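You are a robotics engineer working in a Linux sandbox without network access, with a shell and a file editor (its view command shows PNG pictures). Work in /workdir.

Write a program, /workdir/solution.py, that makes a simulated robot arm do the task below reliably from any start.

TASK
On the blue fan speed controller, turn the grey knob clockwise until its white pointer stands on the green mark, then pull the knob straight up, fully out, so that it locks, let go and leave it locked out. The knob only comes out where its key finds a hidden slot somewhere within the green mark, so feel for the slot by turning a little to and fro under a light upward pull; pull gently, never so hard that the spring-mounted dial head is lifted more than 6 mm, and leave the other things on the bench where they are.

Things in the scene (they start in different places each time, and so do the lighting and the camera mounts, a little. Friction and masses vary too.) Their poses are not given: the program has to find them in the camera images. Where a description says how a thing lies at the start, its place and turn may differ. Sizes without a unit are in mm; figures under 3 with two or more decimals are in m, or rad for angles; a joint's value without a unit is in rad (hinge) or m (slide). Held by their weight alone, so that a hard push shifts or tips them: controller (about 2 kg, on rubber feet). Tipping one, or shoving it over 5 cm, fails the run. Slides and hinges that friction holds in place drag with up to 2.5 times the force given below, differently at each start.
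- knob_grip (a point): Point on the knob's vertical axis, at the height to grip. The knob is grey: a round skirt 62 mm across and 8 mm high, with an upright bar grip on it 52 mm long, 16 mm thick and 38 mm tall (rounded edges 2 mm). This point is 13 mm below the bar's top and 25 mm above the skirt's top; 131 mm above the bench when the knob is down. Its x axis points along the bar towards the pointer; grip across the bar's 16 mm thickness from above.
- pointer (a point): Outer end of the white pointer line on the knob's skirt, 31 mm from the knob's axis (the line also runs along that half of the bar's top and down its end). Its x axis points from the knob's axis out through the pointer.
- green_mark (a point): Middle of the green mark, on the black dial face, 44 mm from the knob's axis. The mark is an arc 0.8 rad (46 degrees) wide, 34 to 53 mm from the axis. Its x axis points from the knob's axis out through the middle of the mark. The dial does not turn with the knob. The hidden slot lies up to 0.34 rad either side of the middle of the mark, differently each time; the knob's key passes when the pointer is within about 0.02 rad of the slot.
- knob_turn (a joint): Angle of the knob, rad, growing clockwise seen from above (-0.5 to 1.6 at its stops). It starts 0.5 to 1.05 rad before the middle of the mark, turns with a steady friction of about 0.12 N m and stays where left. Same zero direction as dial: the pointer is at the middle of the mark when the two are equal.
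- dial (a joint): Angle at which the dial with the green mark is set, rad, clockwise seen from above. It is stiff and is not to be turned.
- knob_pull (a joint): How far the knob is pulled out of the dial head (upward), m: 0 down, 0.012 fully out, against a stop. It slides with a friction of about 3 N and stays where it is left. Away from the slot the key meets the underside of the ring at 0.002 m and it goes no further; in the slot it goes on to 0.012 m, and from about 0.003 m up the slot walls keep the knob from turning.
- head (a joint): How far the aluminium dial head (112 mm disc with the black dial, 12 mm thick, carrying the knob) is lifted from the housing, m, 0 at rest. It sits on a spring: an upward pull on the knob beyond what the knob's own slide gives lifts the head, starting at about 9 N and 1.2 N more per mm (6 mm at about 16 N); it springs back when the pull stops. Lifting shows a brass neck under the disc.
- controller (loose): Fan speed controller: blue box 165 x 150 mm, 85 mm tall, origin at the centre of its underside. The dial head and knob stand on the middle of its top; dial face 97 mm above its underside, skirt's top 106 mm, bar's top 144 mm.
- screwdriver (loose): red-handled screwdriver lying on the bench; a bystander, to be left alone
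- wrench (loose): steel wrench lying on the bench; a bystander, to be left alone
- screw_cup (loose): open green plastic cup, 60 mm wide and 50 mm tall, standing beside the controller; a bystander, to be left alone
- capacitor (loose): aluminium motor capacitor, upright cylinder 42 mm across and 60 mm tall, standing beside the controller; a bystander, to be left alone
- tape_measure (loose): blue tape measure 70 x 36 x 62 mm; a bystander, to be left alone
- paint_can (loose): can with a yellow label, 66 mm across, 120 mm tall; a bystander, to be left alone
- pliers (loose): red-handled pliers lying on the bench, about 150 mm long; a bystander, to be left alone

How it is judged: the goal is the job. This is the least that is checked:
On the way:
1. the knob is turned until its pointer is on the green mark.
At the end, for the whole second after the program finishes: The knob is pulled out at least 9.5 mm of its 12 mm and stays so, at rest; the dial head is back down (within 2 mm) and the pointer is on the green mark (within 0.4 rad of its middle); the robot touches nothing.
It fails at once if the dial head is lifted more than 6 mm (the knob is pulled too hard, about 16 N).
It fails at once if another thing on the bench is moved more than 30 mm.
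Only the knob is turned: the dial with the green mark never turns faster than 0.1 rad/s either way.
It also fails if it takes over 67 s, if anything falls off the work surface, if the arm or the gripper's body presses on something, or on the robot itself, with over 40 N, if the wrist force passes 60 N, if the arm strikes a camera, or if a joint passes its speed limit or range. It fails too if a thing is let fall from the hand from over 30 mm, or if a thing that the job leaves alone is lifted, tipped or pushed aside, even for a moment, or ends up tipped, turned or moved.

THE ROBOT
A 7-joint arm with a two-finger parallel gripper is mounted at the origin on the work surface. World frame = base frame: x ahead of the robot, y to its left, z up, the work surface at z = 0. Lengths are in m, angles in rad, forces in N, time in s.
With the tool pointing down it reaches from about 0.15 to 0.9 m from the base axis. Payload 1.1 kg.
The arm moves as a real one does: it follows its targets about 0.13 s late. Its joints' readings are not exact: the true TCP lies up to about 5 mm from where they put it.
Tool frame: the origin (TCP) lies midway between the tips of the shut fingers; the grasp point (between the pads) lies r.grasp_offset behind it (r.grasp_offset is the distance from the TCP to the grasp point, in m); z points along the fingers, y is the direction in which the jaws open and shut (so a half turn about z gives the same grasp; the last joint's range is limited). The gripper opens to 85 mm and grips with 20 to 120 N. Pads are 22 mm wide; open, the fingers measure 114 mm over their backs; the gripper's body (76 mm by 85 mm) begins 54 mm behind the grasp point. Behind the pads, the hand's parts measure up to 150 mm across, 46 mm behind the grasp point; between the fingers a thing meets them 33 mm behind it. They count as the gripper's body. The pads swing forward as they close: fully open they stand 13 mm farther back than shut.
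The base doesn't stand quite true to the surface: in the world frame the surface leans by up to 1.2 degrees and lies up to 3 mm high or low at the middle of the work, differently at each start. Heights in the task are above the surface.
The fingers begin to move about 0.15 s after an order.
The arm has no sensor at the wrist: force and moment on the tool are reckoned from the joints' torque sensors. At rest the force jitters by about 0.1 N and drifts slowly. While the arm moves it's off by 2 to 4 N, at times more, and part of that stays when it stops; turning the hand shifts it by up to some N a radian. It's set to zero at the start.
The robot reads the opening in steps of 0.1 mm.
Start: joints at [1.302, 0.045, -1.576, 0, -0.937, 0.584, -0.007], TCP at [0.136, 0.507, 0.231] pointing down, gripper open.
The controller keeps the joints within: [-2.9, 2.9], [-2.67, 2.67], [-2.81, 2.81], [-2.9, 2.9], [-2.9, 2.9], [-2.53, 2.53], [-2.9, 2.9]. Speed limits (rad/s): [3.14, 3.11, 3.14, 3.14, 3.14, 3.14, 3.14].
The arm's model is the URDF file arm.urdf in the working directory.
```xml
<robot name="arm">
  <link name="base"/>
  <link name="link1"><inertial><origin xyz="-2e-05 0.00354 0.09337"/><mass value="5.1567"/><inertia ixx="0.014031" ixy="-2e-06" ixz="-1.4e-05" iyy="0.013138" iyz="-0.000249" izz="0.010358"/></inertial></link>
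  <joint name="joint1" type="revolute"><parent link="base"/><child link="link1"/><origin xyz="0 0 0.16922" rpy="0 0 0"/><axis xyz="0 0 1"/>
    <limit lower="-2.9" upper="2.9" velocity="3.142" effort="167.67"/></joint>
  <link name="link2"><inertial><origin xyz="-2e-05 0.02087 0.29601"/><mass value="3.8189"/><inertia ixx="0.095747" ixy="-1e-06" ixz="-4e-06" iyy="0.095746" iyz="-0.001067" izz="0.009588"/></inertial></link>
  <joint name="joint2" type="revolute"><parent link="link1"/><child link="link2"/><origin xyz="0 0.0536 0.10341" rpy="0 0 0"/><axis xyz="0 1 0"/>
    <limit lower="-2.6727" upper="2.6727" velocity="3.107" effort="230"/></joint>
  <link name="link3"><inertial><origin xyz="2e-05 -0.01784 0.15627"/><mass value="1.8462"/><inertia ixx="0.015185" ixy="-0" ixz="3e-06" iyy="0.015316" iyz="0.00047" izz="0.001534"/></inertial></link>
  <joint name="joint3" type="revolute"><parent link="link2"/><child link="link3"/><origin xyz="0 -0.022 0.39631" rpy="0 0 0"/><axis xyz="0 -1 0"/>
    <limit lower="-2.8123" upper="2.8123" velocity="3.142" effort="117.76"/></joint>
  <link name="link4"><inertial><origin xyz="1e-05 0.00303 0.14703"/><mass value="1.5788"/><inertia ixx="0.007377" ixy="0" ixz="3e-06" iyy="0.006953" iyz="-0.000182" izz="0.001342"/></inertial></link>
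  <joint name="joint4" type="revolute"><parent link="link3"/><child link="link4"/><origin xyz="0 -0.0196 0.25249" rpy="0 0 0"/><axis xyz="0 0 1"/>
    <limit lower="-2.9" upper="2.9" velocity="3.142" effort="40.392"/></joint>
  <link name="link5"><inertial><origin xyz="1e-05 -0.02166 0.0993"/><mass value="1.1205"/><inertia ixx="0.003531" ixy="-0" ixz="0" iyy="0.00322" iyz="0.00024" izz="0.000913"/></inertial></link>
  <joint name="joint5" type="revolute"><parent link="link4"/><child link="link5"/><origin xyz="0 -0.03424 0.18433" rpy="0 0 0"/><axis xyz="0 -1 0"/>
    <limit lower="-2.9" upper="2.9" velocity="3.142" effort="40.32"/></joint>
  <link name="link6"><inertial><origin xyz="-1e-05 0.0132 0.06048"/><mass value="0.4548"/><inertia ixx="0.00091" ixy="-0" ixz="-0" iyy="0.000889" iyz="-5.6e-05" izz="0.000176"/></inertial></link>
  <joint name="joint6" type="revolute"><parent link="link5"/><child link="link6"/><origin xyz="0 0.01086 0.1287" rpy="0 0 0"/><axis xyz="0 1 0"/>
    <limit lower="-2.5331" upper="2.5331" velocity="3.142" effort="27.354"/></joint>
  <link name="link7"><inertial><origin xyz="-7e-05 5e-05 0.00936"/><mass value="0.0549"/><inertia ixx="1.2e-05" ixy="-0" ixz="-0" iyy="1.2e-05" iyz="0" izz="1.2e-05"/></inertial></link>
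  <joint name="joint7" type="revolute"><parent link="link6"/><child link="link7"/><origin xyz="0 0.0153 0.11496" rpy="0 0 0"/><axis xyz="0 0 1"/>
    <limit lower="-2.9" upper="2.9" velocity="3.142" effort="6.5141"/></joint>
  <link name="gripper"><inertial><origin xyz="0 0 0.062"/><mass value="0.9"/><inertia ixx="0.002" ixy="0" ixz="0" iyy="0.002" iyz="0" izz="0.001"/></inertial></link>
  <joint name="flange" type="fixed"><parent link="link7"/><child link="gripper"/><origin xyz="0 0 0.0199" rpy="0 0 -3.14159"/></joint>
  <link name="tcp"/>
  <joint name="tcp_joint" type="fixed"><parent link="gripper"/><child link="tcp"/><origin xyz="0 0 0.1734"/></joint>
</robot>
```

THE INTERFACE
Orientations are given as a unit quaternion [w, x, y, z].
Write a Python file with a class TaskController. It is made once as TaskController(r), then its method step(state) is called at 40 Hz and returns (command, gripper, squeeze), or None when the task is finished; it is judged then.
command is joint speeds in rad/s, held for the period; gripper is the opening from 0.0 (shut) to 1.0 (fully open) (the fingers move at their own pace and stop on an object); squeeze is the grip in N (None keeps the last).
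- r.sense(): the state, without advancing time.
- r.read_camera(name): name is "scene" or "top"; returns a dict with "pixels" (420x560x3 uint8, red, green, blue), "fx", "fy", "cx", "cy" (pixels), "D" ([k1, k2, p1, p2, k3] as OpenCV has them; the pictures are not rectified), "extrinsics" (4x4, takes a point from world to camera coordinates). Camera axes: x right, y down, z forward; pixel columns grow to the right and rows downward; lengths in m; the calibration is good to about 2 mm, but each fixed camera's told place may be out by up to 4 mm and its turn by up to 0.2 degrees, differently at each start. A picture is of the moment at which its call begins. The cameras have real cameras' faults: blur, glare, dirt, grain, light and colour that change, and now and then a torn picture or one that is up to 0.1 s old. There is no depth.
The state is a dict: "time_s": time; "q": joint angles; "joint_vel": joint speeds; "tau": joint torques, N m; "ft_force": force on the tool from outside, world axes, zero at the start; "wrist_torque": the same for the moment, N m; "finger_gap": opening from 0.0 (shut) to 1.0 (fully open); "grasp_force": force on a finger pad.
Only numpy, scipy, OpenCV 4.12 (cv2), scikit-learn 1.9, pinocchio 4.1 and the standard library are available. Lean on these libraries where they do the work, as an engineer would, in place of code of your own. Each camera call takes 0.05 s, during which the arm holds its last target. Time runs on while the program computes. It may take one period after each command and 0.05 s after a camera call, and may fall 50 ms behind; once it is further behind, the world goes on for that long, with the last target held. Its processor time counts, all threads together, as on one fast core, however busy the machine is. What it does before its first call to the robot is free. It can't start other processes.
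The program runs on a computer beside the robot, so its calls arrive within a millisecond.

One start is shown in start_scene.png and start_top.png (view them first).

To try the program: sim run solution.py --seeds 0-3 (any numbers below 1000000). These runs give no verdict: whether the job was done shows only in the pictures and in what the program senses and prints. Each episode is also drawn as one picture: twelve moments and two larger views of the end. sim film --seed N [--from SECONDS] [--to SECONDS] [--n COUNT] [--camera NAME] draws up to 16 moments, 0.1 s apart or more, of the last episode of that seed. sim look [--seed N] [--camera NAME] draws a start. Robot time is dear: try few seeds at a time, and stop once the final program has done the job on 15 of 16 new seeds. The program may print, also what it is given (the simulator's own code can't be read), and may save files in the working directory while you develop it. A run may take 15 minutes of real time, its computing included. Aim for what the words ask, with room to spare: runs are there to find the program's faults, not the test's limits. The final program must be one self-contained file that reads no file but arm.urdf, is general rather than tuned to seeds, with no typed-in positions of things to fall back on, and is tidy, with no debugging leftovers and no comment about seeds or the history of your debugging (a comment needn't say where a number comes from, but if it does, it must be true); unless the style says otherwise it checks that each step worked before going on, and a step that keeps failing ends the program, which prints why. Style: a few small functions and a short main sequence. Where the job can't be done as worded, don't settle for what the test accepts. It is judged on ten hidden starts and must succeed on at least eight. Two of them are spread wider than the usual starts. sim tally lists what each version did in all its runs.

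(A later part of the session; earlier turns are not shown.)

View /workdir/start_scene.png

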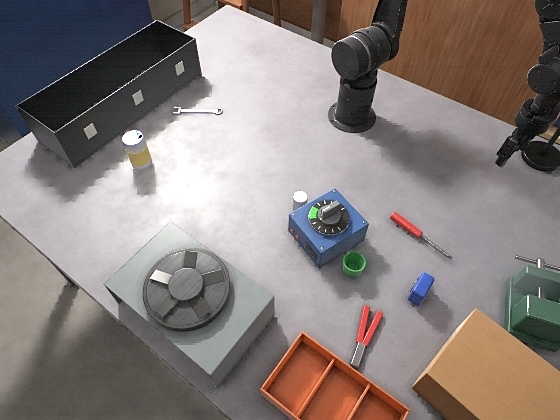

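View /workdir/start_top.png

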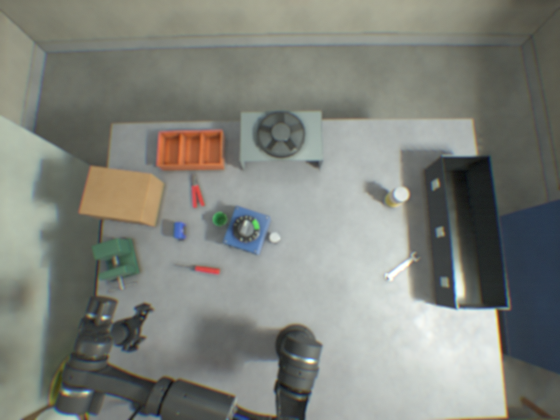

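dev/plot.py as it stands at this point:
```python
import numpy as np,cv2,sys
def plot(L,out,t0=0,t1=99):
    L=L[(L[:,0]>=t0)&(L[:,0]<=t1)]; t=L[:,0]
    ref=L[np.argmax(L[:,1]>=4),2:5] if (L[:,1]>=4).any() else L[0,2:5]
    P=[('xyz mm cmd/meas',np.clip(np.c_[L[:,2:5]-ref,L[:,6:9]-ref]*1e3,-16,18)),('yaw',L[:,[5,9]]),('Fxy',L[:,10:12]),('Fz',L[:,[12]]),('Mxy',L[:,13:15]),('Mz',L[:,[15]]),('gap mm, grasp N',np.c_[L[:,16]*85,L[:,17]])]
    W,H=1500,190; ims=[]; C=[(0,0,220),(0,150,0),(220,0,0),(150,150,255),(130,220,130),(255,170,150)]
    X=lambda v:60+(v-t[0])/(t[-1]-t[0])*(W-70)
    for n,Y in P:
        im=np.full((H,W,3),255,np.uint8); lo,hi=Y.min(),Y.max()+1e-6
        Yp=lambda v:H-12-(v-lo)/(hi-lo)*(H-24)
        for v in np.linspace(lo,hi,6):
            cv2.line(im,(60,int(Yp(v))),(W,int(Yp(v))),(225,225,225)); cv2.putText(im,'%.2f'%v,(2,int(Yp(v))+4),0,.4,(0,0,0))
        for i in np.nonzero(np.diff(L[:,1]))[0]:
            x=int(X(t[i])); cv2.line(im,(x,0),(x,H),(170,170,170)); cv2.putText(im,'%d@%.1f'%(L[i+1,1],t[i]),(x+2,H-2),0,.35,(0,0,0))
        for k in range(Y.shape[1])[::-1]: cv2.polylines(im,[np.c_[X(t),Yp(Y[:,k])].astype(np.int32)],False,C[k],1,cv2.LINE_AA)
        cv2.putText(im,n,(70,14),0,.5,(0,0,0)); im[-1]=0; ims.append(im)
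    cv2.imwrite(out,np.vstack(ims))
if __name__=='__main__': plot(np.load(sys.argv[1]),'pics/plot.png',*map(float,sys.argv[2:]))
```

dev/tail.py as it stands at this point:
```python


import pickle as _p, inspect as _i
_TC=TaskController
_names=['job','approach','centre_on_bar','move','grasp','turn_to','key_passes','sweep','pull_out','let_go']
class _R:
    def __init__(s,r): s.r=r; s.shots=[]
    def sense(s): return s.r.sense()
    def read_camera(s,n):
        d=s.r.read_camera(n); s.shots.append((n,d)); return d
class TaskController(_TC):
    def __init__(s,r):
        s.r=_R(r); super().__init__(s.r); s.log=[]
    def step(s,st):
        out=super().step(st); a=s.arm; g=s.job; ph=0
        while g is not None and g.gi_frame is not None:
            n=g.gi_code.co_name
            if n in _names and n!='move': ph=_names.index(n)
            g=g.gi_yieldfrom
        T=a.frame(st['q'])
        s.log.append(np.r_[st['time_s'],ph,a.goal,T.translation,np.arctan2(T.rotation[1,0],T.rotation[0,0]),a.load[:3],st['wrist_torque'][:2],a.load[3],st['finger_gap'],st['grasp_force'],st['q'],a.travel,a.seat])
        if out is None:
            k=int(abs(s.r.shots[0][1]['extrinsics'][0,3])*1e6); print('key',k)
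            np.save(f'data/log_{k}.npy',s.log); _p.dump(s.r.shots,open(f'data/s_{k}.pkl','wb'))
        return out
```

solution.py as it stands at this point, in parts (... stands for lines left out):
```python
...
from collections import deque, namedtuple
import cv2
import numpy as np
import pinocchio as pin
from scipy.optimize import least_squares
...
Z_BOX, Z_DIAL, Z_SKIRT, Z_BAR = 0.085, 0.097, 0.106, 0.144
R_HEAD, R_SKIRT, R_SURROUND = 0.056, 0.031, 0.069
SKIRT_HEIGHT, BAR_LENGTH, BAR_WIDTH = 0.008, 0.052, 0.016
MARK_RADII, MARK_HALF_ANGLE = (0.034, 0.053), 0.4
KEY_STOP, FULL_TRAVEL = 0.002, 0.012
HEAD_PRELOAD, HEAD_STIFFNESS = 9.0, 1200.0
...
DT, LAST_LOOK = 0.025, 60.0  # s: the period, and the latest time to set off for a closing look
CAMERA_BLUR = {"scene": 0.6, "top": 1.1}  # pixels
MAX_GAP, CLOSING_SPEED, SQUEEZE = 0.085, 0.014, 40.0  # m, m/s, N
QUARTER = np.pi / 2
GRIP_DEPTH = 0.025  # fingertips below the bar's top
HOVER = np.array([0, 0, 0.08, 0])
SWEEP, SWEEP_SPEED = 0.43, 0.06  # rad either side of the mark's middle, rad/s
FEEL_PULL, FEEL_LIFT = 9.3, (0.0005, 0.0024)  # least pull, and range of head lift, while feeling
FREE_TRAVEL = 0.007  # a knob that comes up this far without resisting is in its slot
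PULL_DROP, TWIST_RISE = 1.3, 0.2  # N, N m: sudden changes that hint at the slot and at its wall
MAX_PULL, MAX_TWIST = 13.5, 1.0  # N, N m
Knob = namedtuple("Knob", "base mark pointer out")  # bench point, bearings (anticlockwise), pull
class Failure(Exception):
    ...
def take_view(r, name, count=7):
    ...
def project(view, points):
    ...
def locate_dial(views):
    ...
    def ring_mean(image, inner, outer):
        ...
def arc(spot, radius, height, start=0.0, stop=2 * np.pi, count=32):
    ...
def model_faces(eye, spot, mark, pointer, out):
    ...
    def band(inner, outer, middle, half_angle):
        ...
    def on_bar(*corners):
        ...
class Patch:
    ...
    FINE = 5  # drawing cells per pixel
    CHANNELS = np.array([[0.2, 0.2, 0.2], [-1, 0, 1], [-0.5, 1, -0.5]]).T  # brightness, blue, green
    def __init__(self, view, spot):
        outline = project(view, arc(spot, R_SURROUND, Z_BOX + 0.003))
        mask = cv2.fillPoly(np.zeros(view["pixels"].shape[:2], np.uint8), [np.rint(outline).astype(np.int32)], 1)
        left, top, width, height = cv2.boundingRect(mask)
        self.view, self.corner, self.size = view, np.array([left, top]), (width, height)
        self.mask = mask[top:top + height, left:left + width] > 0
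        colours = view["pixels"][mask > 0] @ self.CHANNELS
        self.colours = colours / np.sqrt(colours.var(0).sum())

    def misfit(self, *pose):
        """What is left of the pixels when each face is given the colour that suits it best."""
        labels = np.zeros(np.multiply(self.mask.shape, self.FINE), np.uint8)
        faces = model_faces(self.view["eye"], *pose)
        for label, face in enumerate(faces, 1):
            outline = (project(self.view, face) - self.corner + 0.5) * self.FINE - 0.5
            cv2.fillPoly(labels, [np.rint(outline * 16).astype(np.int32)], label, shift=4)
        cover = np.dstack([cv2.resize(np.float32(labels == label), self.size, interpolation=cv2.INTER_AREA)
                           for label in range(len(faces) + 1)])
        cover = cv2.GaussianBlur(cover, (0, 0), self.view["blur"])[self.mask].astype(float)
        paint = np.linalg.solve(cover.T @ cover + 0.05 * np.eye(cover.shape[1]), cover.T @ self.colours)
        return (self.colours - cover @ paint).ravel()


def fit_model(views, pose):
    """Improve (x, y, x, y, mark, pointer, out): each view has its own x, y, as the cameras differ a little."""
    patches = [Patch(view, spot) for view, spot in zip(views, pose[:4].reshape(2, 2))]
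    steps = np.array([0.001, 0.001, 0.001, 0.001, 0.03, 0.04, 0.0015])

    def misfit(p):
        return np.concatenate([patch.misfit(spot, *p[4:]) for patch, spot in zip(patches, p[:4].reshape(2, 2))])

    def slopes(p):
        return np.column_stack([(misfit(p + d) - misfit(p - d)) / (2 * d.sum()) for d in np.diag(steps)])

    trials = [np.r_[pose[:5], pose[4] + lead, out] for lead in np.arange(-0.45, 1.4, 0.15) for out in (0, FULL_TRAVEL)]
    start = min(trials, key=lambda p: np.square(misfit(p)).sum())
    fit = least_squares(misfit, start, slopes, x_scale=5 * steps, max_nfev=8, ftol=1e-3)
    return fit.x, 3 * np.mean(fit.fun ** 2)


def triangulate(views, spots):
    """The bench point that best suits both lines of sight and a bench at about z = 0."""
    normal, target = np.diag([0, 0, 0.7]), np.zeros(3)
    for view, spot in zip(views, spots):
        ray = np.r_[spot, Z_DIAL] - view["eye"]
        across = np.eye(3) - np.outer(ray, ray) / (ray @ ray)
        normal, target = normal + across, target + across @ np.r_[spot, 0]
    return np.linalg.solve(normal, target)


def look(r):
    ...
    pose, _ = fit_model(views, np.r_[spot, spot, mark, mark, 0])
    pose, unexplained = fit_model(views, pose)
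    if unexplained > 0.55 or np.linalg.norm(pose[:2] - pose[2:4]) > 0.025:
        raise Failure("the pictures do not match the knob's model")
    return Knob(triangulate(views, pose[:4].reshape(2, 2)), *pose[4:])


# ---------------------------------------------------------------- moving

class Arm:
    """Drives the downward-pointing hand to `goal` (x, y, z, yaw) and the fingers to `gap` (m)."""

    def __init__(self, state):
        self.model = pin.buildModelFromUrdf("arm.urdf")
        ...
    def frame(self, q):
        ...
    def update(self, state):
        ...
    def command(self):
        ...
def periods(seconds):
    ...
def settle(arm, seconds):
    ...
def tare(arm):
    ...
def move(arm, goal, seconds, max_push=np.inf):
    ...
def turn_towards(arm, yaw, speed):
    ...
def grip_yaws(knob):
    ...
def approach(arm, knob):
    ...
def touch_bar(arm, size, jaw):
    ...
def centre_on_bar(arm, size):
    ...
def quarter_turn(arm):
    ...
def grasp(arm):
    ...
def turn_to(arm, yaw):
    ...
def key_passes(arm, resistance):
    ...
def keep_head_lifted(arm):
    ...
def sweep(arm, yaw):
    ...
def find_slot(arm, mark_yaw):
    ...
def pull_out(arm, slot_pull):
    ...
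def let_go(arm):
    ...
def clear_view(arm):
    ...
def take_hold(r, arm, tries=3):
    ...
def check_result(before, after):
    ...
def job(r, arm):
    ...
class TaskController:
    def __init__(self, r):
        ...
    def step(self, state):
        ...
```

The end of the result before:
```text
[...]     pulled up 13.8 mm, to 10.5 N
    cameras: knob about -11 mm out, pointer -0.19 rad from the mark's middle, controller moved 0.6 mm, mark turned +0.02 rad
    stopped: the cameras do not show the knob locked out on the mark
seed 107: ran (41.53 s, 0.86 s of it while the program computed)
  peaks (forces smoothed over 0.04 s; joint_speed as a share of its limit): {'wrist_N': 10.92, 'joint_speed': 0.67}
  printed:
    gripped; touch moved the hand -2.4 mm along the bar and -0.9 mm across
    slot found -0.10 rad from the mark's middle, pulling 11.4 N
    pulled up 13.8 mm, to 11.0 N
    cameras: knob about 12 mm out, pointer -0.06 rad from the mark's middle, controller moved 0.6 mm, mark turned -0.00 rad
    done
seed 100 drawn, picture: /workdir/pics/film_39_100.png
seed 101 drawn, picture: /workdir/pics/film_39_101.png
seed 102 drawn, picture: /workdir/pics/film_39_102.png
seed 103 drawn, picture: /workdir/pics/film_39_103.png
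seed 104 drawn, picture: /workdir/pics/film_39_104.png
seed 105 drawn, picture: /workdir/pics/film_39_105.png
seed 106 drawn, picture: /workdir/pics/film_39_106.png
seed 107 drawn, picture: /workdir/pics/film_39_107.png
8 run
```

```bash
cd /workdir; sed -i "s/        if out is None:/        if s.arm.state['time_s']>27 and s.arm.seat==0: out=None\n        if out is None:/" dev/tail.py; cat solution.py dev/tail.py > dev/logged.py; sim run dev/logged.py --seeds 101,102,106 | tee data/out.txt; K=($(grep ' key' data/out.txt | awk '{print $2}')); python dev/plot.py data/log_${K[0]}.npy 5 47; cp pics/plot.png pics/plot_a.png; python dev/plot.py data/log_${K[1]}.npy 5 25; python dev/ba.py ${K[0]} ${K[2]}
```

View /workdir/pics/plot_a.png

View /workdir/pics/plot.png

View /workdir/pics/ba.png

```text
seed 101: ran (50.29 s, 0.79 s of it while the program computed)
  peaks (forces smoothed over 0.04 s; joint_speed as a share of its limit): {'wrist_N': 12.83, 'joint_speed': 0.67}
  printed:
    gripped; touch moved the hand -2.6 mm along the bar and -5.1 mm across
    slot found +0.20 rad from the mark's middle, pulling 8.1 N
    pulled up 15.0 mm, to 12.9 N
    cameras: knob about 8 mm out, pointer +0.30 rad from the mark's middle, controller moved 3.9 mm, mark turned +0.02 rad
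    done
    key 268745
seed 102: ran (28.32 s, 0.89 s of it while the program computed)
  peaks (forces smoothed over 0.04 s; joint_speed as a share of its limit): {'wrist_N': 7.38, 'joint_speed': 0.67}
  printed:
    no hold on the knob: the fingers could not be centred on the bar
    key 244381
seed 106: ran (39.99 s, 1.04 s of it while the program computed)
  peaks (forces smoothed over 0.04 s; joint_speed as a share of its limit): {'wrist_N': 11.44, 'joint_speed': 0.67}
  printed:
    gripped; touch moved the hand -1.1 mm along the bar and -2.7 mm across
    slot found -0.19 rad from the mark's middle, pulling 10.8 N
    pulled up 13.8 mm, to 10.5 N
    cameras: knob about -11 mm out, pointer -0.19 rad from the mark's middle, controller moved 0.6 mm, mark turned +0.02 rad
    stopped: the cameras do not show the knob locked out on the mark
    key 277726
seed 101 drawn, picture: /workdir/pics/film_42_101.png
seed 102 drawn, picture: /workdir/pics/film_42_102.png
seed 106 drawn, picture: /workdir/pics/film_42_106.png
3 run
268745 box turned +0.012 cw, moved 3.4 mm | sweep twist 0.26 pull med 11.9 max 14.7 travel med 3.5 max 5.4 | end travel 14.9 | probes 3
277726 box turned +0.003 cw, moved 0.5 mm | sweep twist 0.44 pull med 11.2 max 12.1 travel med 3.7 max 3.7 | end travel 13.8 | probes 2
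```

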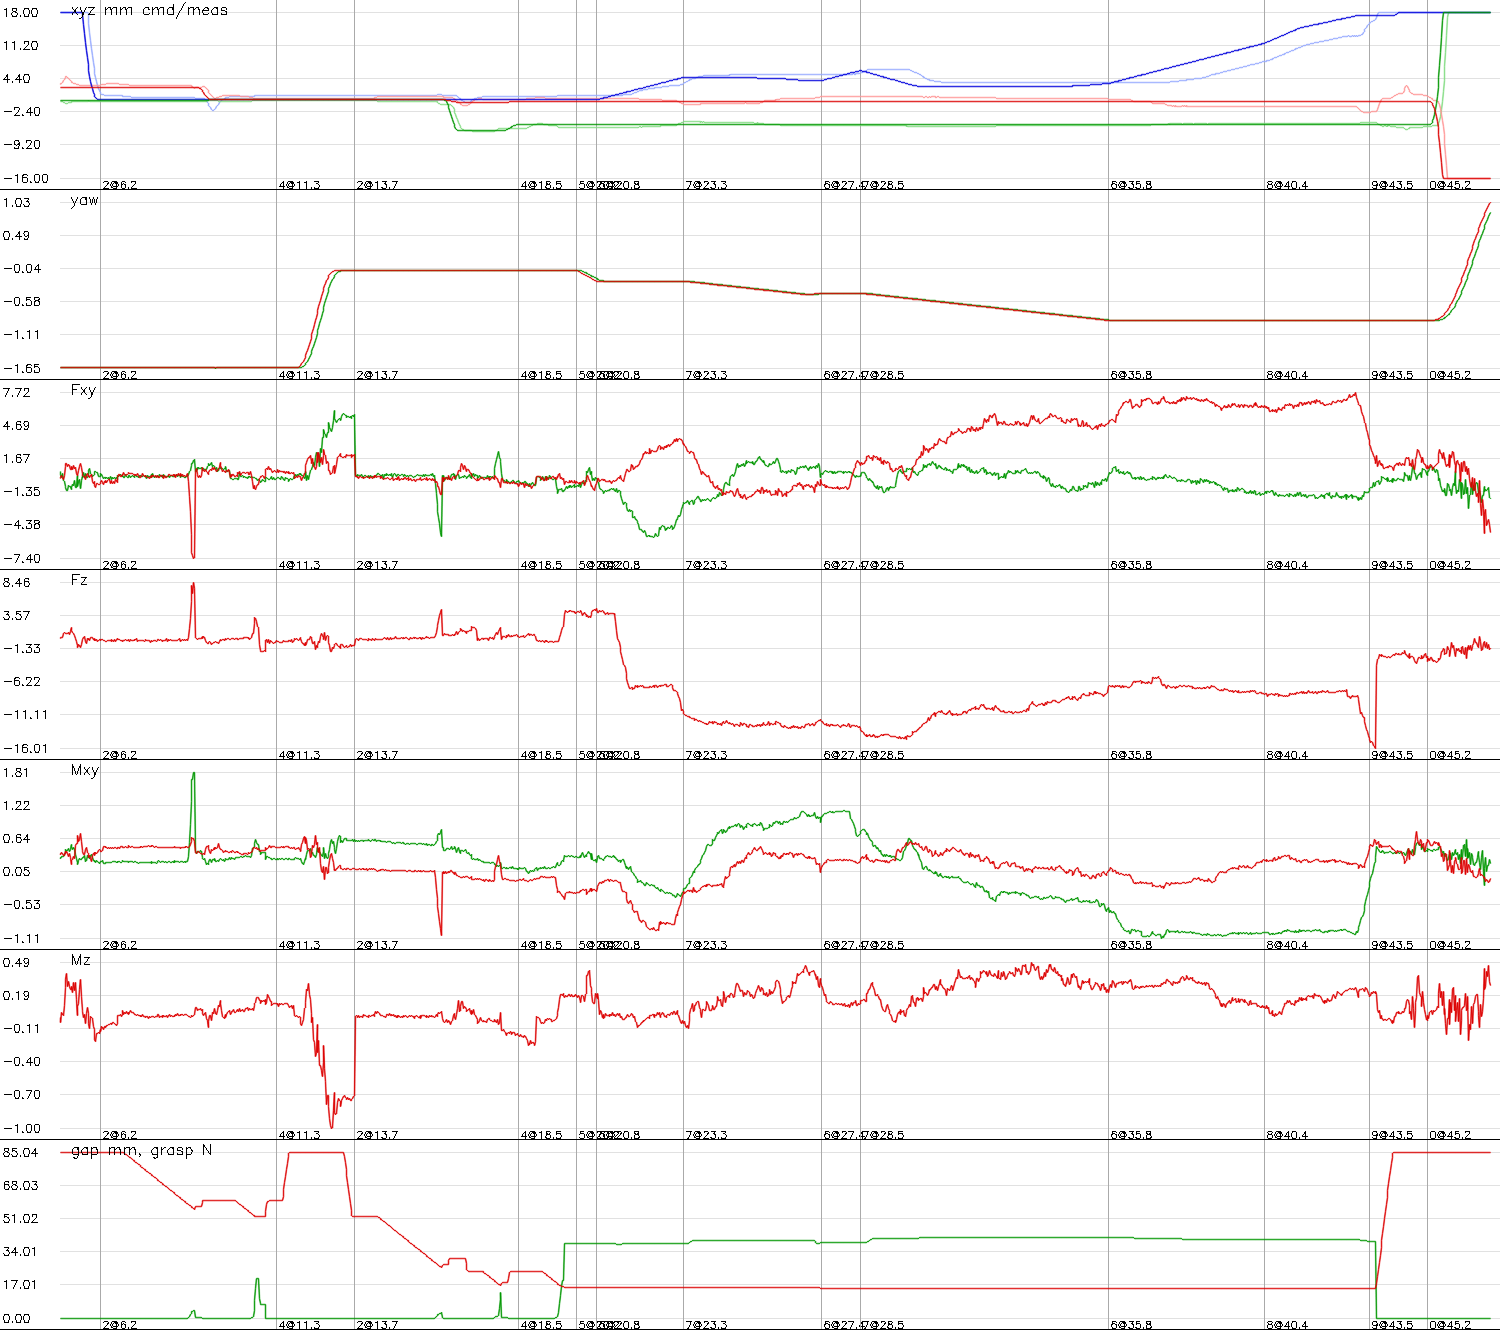

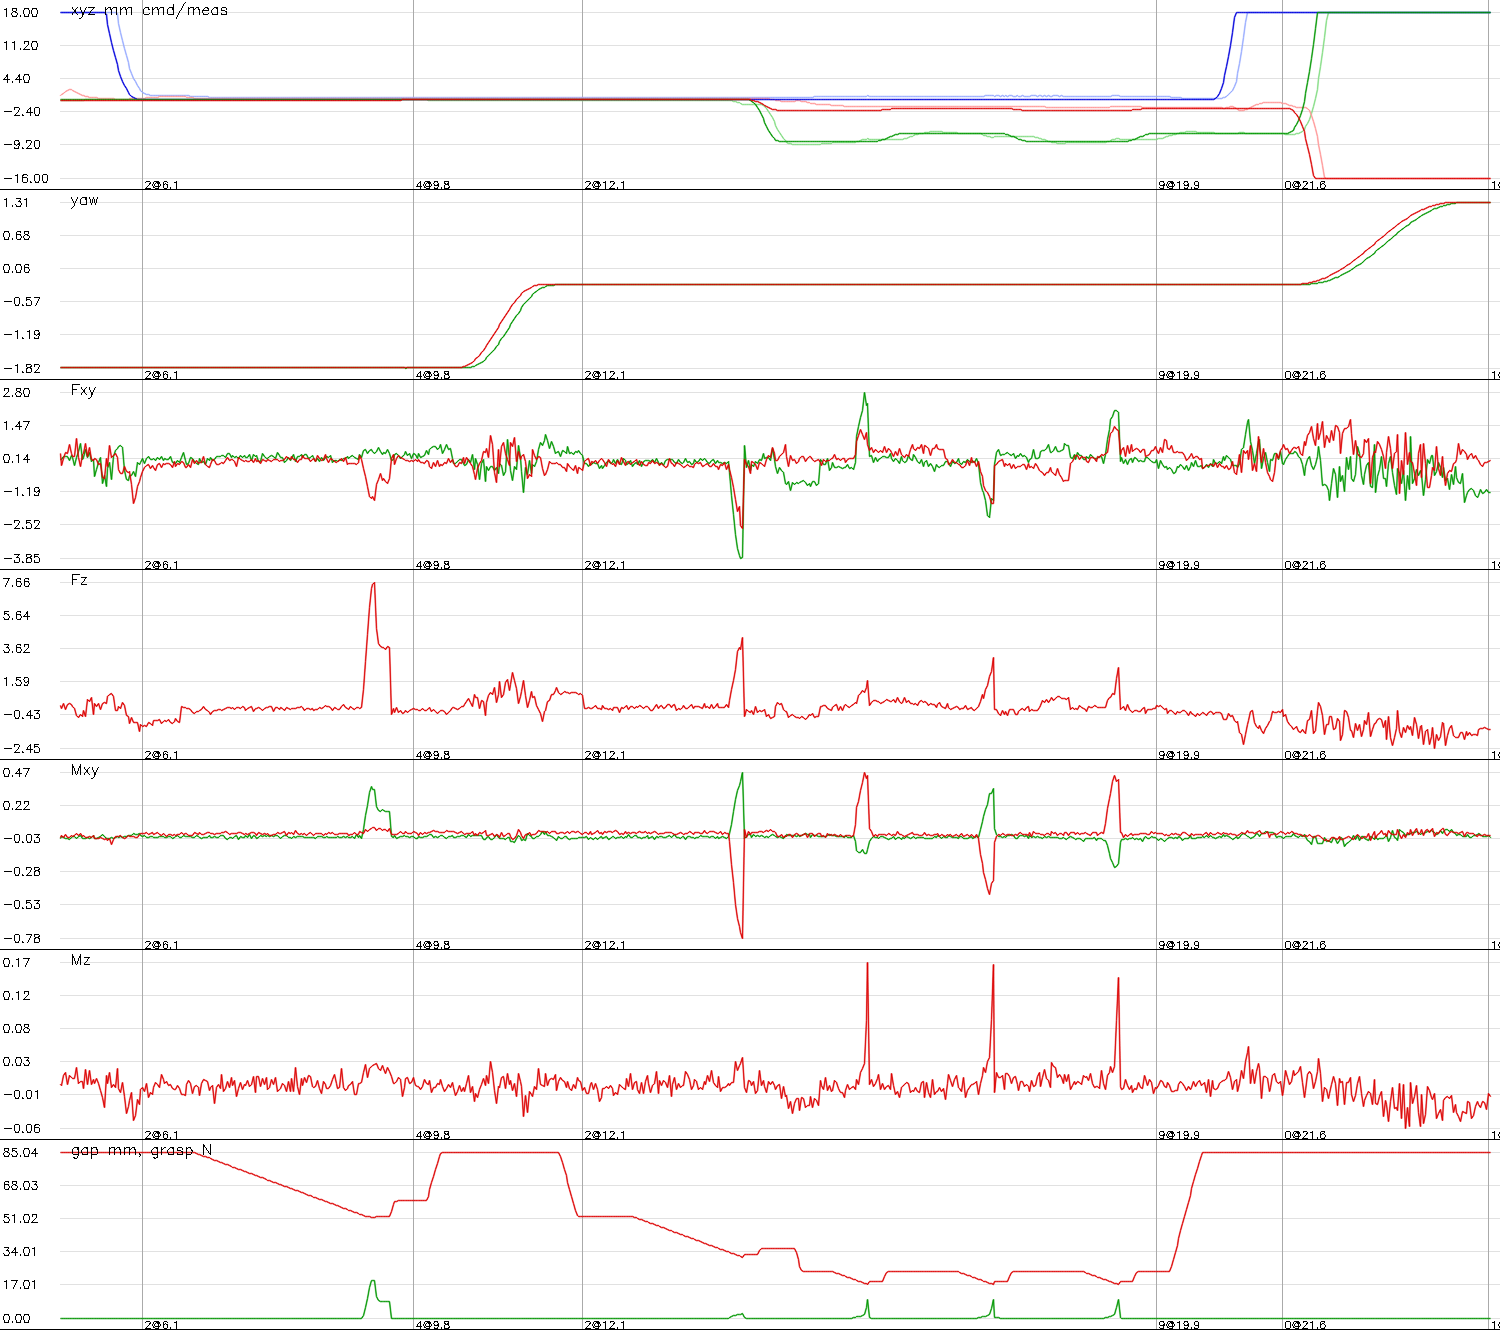

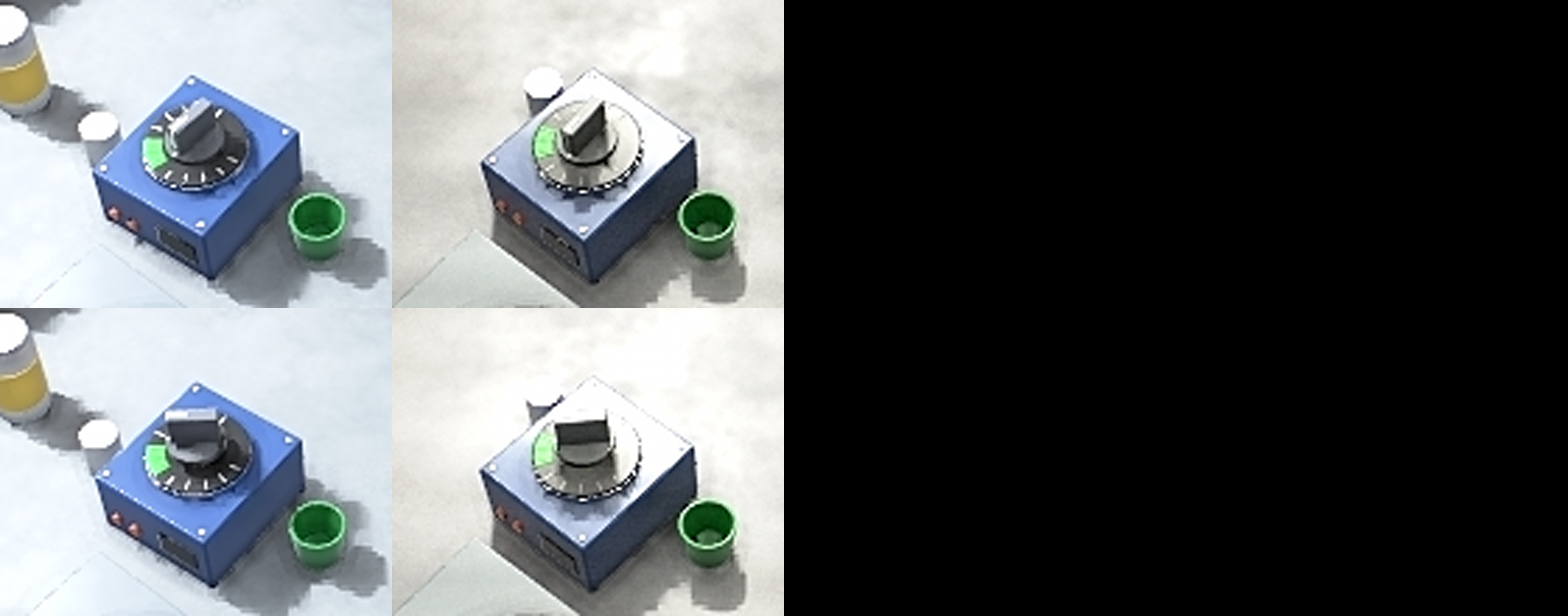

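```bash
cd /workdir; python - <<'E'
s=open('solution.py').read()
def rep(a,b):
    global s
    assert s.count(a)==1,a
    s=s.replace(a,b)
def between(a,b,new):
    global s
    i=s.index(a); j=s.index(b,i); s=s[:i]+new+s[j:]
open('dev/v1.py','w').write(s)
between('def fit_model','def triangulate','''def fit_model(views, pose, outs):
    """Improve (x, y, x, y, mark, pointer) and pick one of `outs`. Each view has its own x, y, as the cameras differ."""
    patches = [Patch(view, spot) for view, spot in zip(views, pose[:4].reshape(2, 2))]
    steps = np.array([0.001, 0.001, 0.001, 0.001, 0.03, 0.04])

    def misfit(p, out):
        return np.concatenate([patch.misfit(spot, *p[4:], out) for patch, spot in zip(patches, p[:4].reshape(2, 2))])

    def slopes(p, out):
        return np.column_stack([(misfit(p + d, out) - misfit(p - d, out)) / (2 * d.sum()) for d in np.diag(steps)])

    trials = [(np.r_[pose[:5], pose[4] + lead], out) for lead in np.arange(-0.45, 1.4, 0.1) for out in outs]
    start, out = min(trials, key=lambda trial: np.square(misfit(*trial)).sum())
    fit = least_squares(misfit, start, slopes, x_scale=5 * steps, max_nfev=8, ftol=1e-3, args=(out,))
    return fit.x, out, 3 * np.mean(fit.fun ** 2)


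''')
between('def look','# ---------------------------------------------------------------- moving','''def look(r, outs=(0.0,)):
    """Measure the knob with both cameras; `outs` are the heights to which it may have been pulled."""
    views = [take_view(r, name) for name in CAMERA_BLUR]
    spot, mark = locate_dial(views)
    pose, _, _ = fit_model(views, np.r_[spot, spot, mark, mark], outs)
    pose, out, unexplained = fit_model(views, pose, outs)
    if unexplained > 0.55 or np.linalg.norm(pose[:2] - pose[2:4]) > 0.025:
        raise Failure("the pictures do not match the knob's model")
    return Knob(triangulate(views, pose[:4].reshape(2, 2)), *pose[4:], out)


''')
open('dev/v2.py','w').write(s)
rep("        self.colours = colours / np.sqrt(colours.var(0).sum())\n","""        self.colours = colours / np.sqrt(colours.var(0).sum())
        u, v = (np.argwhere(self.mask) / self.mask.shape - 0.5).T
        self.glare = np.column_stack([u, v, u * u, u * v, v * v])
""")
rep('''        cover = cv2.GaussianBlur(cover, (0, 0), self.view["blur"])[self.mask].astype(float)
''','''        cover = np.hstack([cv2.GaussianBlur(cover, (0, 0), self.view["blur"])[self.mask], self.glare])
''')
rep("when each face is given the colour that suits it best.","when each face, and a smooth glare, get the colours that suit best.")
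open('dev/v3.py','w').write(s)
E
cat > dev/ev.py <<'E'
import sys,pickle,glob,importlib,numpy as np,time
sys.path.insert(0,'dev')
class R:
    def __init__(s,d): s.d=iter(d)
    def read_camera(s,n): return next(s.d)[1]
for name in sys.argv[1:]:
    m=importlib.import_module(name); print(name); E=[]
    fm=m.fit_model
    def wrap(*a):
        global un; o=fm(*a); un=o[-1]; return o
    m.fit_model=wrap
    for f in sorted(glob.glob('data/s_*.pkl')):
        S=pickle.load(open(f,'rb')); L=np.load(f.replace('s_','log_').replace('pkl','npy'))
        a=m.look(R(S[:14])); u0=un; t=time.process_time()
        b=m.look(R(S[-14:]),*([] if name=='v1' else [(0,.004,.008,.012,.016)])); t=time.process_time()-t
        i=np.nonzero(L[:,1]==8)[0]; e=(b.pointer-L[i[-1],9]+1.57)%np.pi-1.57 if len(i) else np.nan
        xy=(L[i[0],6:8]-a.base[:2])*1e3 if len(i) else np.zeros(2); E.append(e)
        print(f[7:13],'ptr0 %+.3f mark0 %+.3f out0 %4.1f un %.2f %.2f| dmark %+.3f out %4.1f ptr err %+.3f xy err %s t %.1f'%(a.pointer,a.mark,a.out*1e3,u0,un,b.mark-a.mark,b.out*1e3,e,xy.round(1),t))
    print('rms',np.sqrt(np.nanmean(np.square(E))))
E
OMP_NUM_THREADS=1 python dev/ev.py v1 v2 v3
python - <<'E'
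import numpy as np,glob
for f in glob.glob('data/log_[0-9]*.npy'):
    L=np.load(f); i=np.nonzero(L[:,1]==7)[0]
    if len(i)<70: continue
    g=np.array([(L[k,17]-np.median(L[k-59:k+1,17]),abs(L[k,15]-np.median(L[k-59:k+1,15]))) for k in range(i[0]+60,i[-1])])
    print(f,'grip rise max %.2f twist %.2f'%tuple(g.max(0)))
E
```

```text
v1
229196 ptr0 -0.367 mark0 -1.191 out0  0.7 un 0.14 0.14| dmark -0.004 out 12.0 ptr err +0.041 xy err [ 5.  -2.6] t 0.3
237536 ptr0 +0.443 mark0 -0.297 out0 -1.4 un 0.12 0.13| dmark -0.009 out 11.2 ptr err +0.021 xy err [ 4.7 -6.9] t 0.5
244381 ptr0 -0.246 mark0 -1.027 out0  1.5 un 0.15 0.15| dmark -0.008 out  2.1 ptr err +nan xy err [0. 0.] t 0.5
248042 ptr0 -0.170 mark0 -1.033 out0  1.1 un 0.20 0.18| dmark -0.017 out 11.8 ptr err -0.020 xy err [ 1.6 -1.5] t 0.5
258337 ptr0 -0.563 mark0 -1.306 out0  2.9 un 0.18 0.17| dmark -0.015 out 13.6 ptr err +0.013 xy err [ 1.9 -5.8] t 0.5
259438 ptr0 +0.313 mark0 -0.652 out0  1.3 un 0.20 0.18| dmark -0.011 out 12.0 ptr err -0.089 xy err [-0.5 -1.7] t 0.5
268140 ptr0 +0.185 mark0 -0.658 out0  5.8 un 0.25 0.23| dmark -0.001 out 16.6 ptr err -0.001 xy err [ 0.5 -8.2] t 0.5
268745 ptr0 -0.074 mark0 -0.679 out0  4.1 un 0.16 0.17| dmark -0.019 out 12.0 ptr err -0.116 xy err [-3.9 -4.7] t 0.3
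273049 ptr0 -0.405 mark0 -0.983 out0  3.8 un 0.19 0.18| dmark -0.010 out 16.8 ptr err -0.048 xy err [ 4.  -3.6] t 0.5
274506 ptr0 +0.042 mark0 -0.627 out0  3.0 un 0.15 0.14| dmark +0.006 out 16.0 ptr err -0.057 xy err [-1.6 -3.2] t 0.4
277726 ptr0 +0.103 mark0 -0.972 out0  3.8 un 0.30 0.31| dmark -0.017 out -7.2 ptr err -0.010 xy err [-0.4 -3. ] t 0.4
278367 ptr0 -0.454 mark0 -1.187 out0  3.5 un 0.19 0.18| dmark -0.006 out 15.9 ptr err +0.007 xy err [-2.  -7.2] t 0.5
286496 ptr0 -0.210 mark0 -0.876 out0  4.6 un 0.16 0.15| dmark -0.015 out 17.7 ptr err -0.003 xy err [ 1.1 -2.7] t 0.6
rms 0.04974612256914181
v2
229196 ptr0 -0.330 mark0 -1.180 out0  0.0 un 0.14 0.14| dmark -0.014 out 12.0 ptr err +0.042 xy err [ 5.3 -2.4] t 0.6
237536 ptr0 +0.447 mark0 -0.301 out0  0.0 un 0.12 0.13| dmark +0.012 out  8.0 ptr err -0.002 xy err [ 4.7 -7. ] t 0.7
244381 ptr0 -0.270 mark0 -1.022 out0  0.0 un 0.15 0.15| dmark -0.008 out  4.0 ptr err +nan xy err [0. 0.] t 0.6
248042 ptr0 -0.188 mark0 -1.038 out0  0.0 un 0.20 0.18| dmark -0.006 out 12.0 ptr err +0.070 xy err [ 1.4 -1.7] t 0.7
258337 ptr0 -0.554 mark0 -1.299 out0  0.0 un 0.19 0.17| dmark -0.026 out 16.0 ptr err +0.003 xy err [ 2.1 -5.6] t 0.6
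259438 ptr0 +0.313 mark0 -0.637 out0  0.0 un 0.20 0.19| dmark +0.012 out  8.0 ptr err -0.032 xy err [-0.  -1.2] t 0.7
268140 ptr0 +0.186 mark0 -0.619 out0  0.0 un 0.27 0.23| dmark -0.027 out 16.0 ptr err -0.014 xy err [ 0.7 -7.5] t 0.7
268745 ptr0 -0.114 mark0 -0.666 out0  0.0 un 0.16 0.17| dmark -0.033 out 12.0 ptr err -0.066 xy err [-3.8 -3.9] t 0.6
273049 ptr0 -0.418 mark0 -0.967 out0  0.0 un 0.19 0.18| dmark -0.022 out 16.0 ptr err -0.045 xy err [ 4.6 -3.1] t 0.7
274506 ptr0 +0.034 mark0 -0.604 out0  0.0 un 0.16 0.15| dmark +0.015 out 12.0 ptr err -0.072 xy err [-1.3 -2.7] t 0.7
277726 ptr0 +0.099 mark0 -0.955 out0  0.0 un 0.31 0.32| dmark -0.023 out 16.0 ptr err +0.056 xy err [ 0.3 -2.6] t 0.6
278367 ptr0 -0.467 mark0 -1.176 out0  0.0 un 0.20 0.18| dmark -0.018 out 16.0 ptr err -0.003 xy err [-2. -7.] t 0.6
286496 ptr0 -0.202 mark0 -0.852 out0  0.0 un 0.17 0.15| dmark -0.034 out 16.0 ptr err -0.022 xy err [ 1.7 -2.1] t 0.7
rms 0.04376303813383099
v3
229196 ptr0 -0.328 mark0 -1.178 out0  0.0 un 0.10 0.10| dmark -0.006 out 12.0 ptr err +0.002 xy err [ 5.  -1.6] t 0.7
237536 ptr0 +0.435 mark0 -0.299 out0  0.0 un 0.10 0.11| dmark +0.030 out  4.0 ptr err -0.002 xy err [ 4.5 -7. ] t 0.7
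244381 ptr0 -0.263 mark0 -1.013 out0  0.0 un 0.12 0.12| dmark -0.024 out  4.0 ptr err +nan xy err [0. 0.] t 0.6
248042 ptr0 -0.184 mark0 -1.034 out0  0.0 un 0.14 0.13| dmark -0.019 out 12.0 ptr err +0.026 xy err [ 1.3 -1. ] t 0.7
258337 ptr0 -0.539 mark0 -1.288 out0  0.0 un 0.13 0.12| dmark -0.028 out 16.0 ptr err +0.011 xy err [ 2.1 -4.4] t 0.6
259438 ptr0 +0.320 mark0 -0.625 out0  0.0 un 0.14 0.13| dmark +0.038 out  4.0 ptr err -0.019 xy err [ 0.1 -0.6] t 0.7
268140 ptr0 +0.194 mark0 -0.570 out0  0.0 un 0.15 0.12| dmark +0.000 out 12.0 ptr err -0.008 xy err [ 0.8 -6.5] t 0.7
268745 ptr0 -0.037 mark0 -0.639 out0  0.0 un 0.11 0.11| dmark -0.053 out 16.0 ptr err -0.060 xy err [-3.4 -3. ] t 0.6
273049 ptr0 -0.372 mark0 -0.950 out0  0.0 un 0.13 0.12| dmark -0.023 out 16.0 ptr err +0.002 xy err [ 4.5 -2.3] t 0.6
274506 ptr0 +0.068 mark0 -0.583 out0  0.0 un 0.10 0.09| dmark +0.019 out 12.0 ptr err -0.011 xy err [-1.2 -1.6] t 0.6
277726 ptr0 +0.128 mark0 -0.915 out0  0.0 un 0.16 0.15| dmark -0.004 out 16.0 ptr err +0.005 xy err [ 1.7 -1.6] t 0.6
278367 ptr0 -0.422 mark0 -1.172 out0  0.0 un 0.14 0.12| dmark -0.029 out 16.0 ptr err +0.034 xy err [-2.  -6.3] t 0.7
286496 ptr0 -0.149 mark0 -0.813 out0  0.0 un 0.11 0.09| dmark -0.039 out 16.0 ptr err +0.048 xy err [ 3.2 -0.7] t 0.7
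rms 0.026557880973487318
data/log_278367.npy grip rise max 3.23 twist 0.25
data/log_259438.npy grip rise max 0.24 twist 0.09
data/log_268140.npy grip rise max 0.07 twist 0.11
data/log_277726.npy grip rise max 0.09 twist 0.11
data/log_258337.npy grip rise max 0.03 twist 0.05
data/log_274506.npy grip rise max 0.90 twist 0.42
data/log_286496.npy grip rise max 0.30 twist 0.14
data/log_229196.npy grip rise max 0.09 twist 0.10
data/log_248042.npy grip rise max 2.12 twist 0.21
data/log_237536.npy grip rise max 0.07 twist 0.10
data/log_268745.npy grip rise max 2.41 twist 0.21
```

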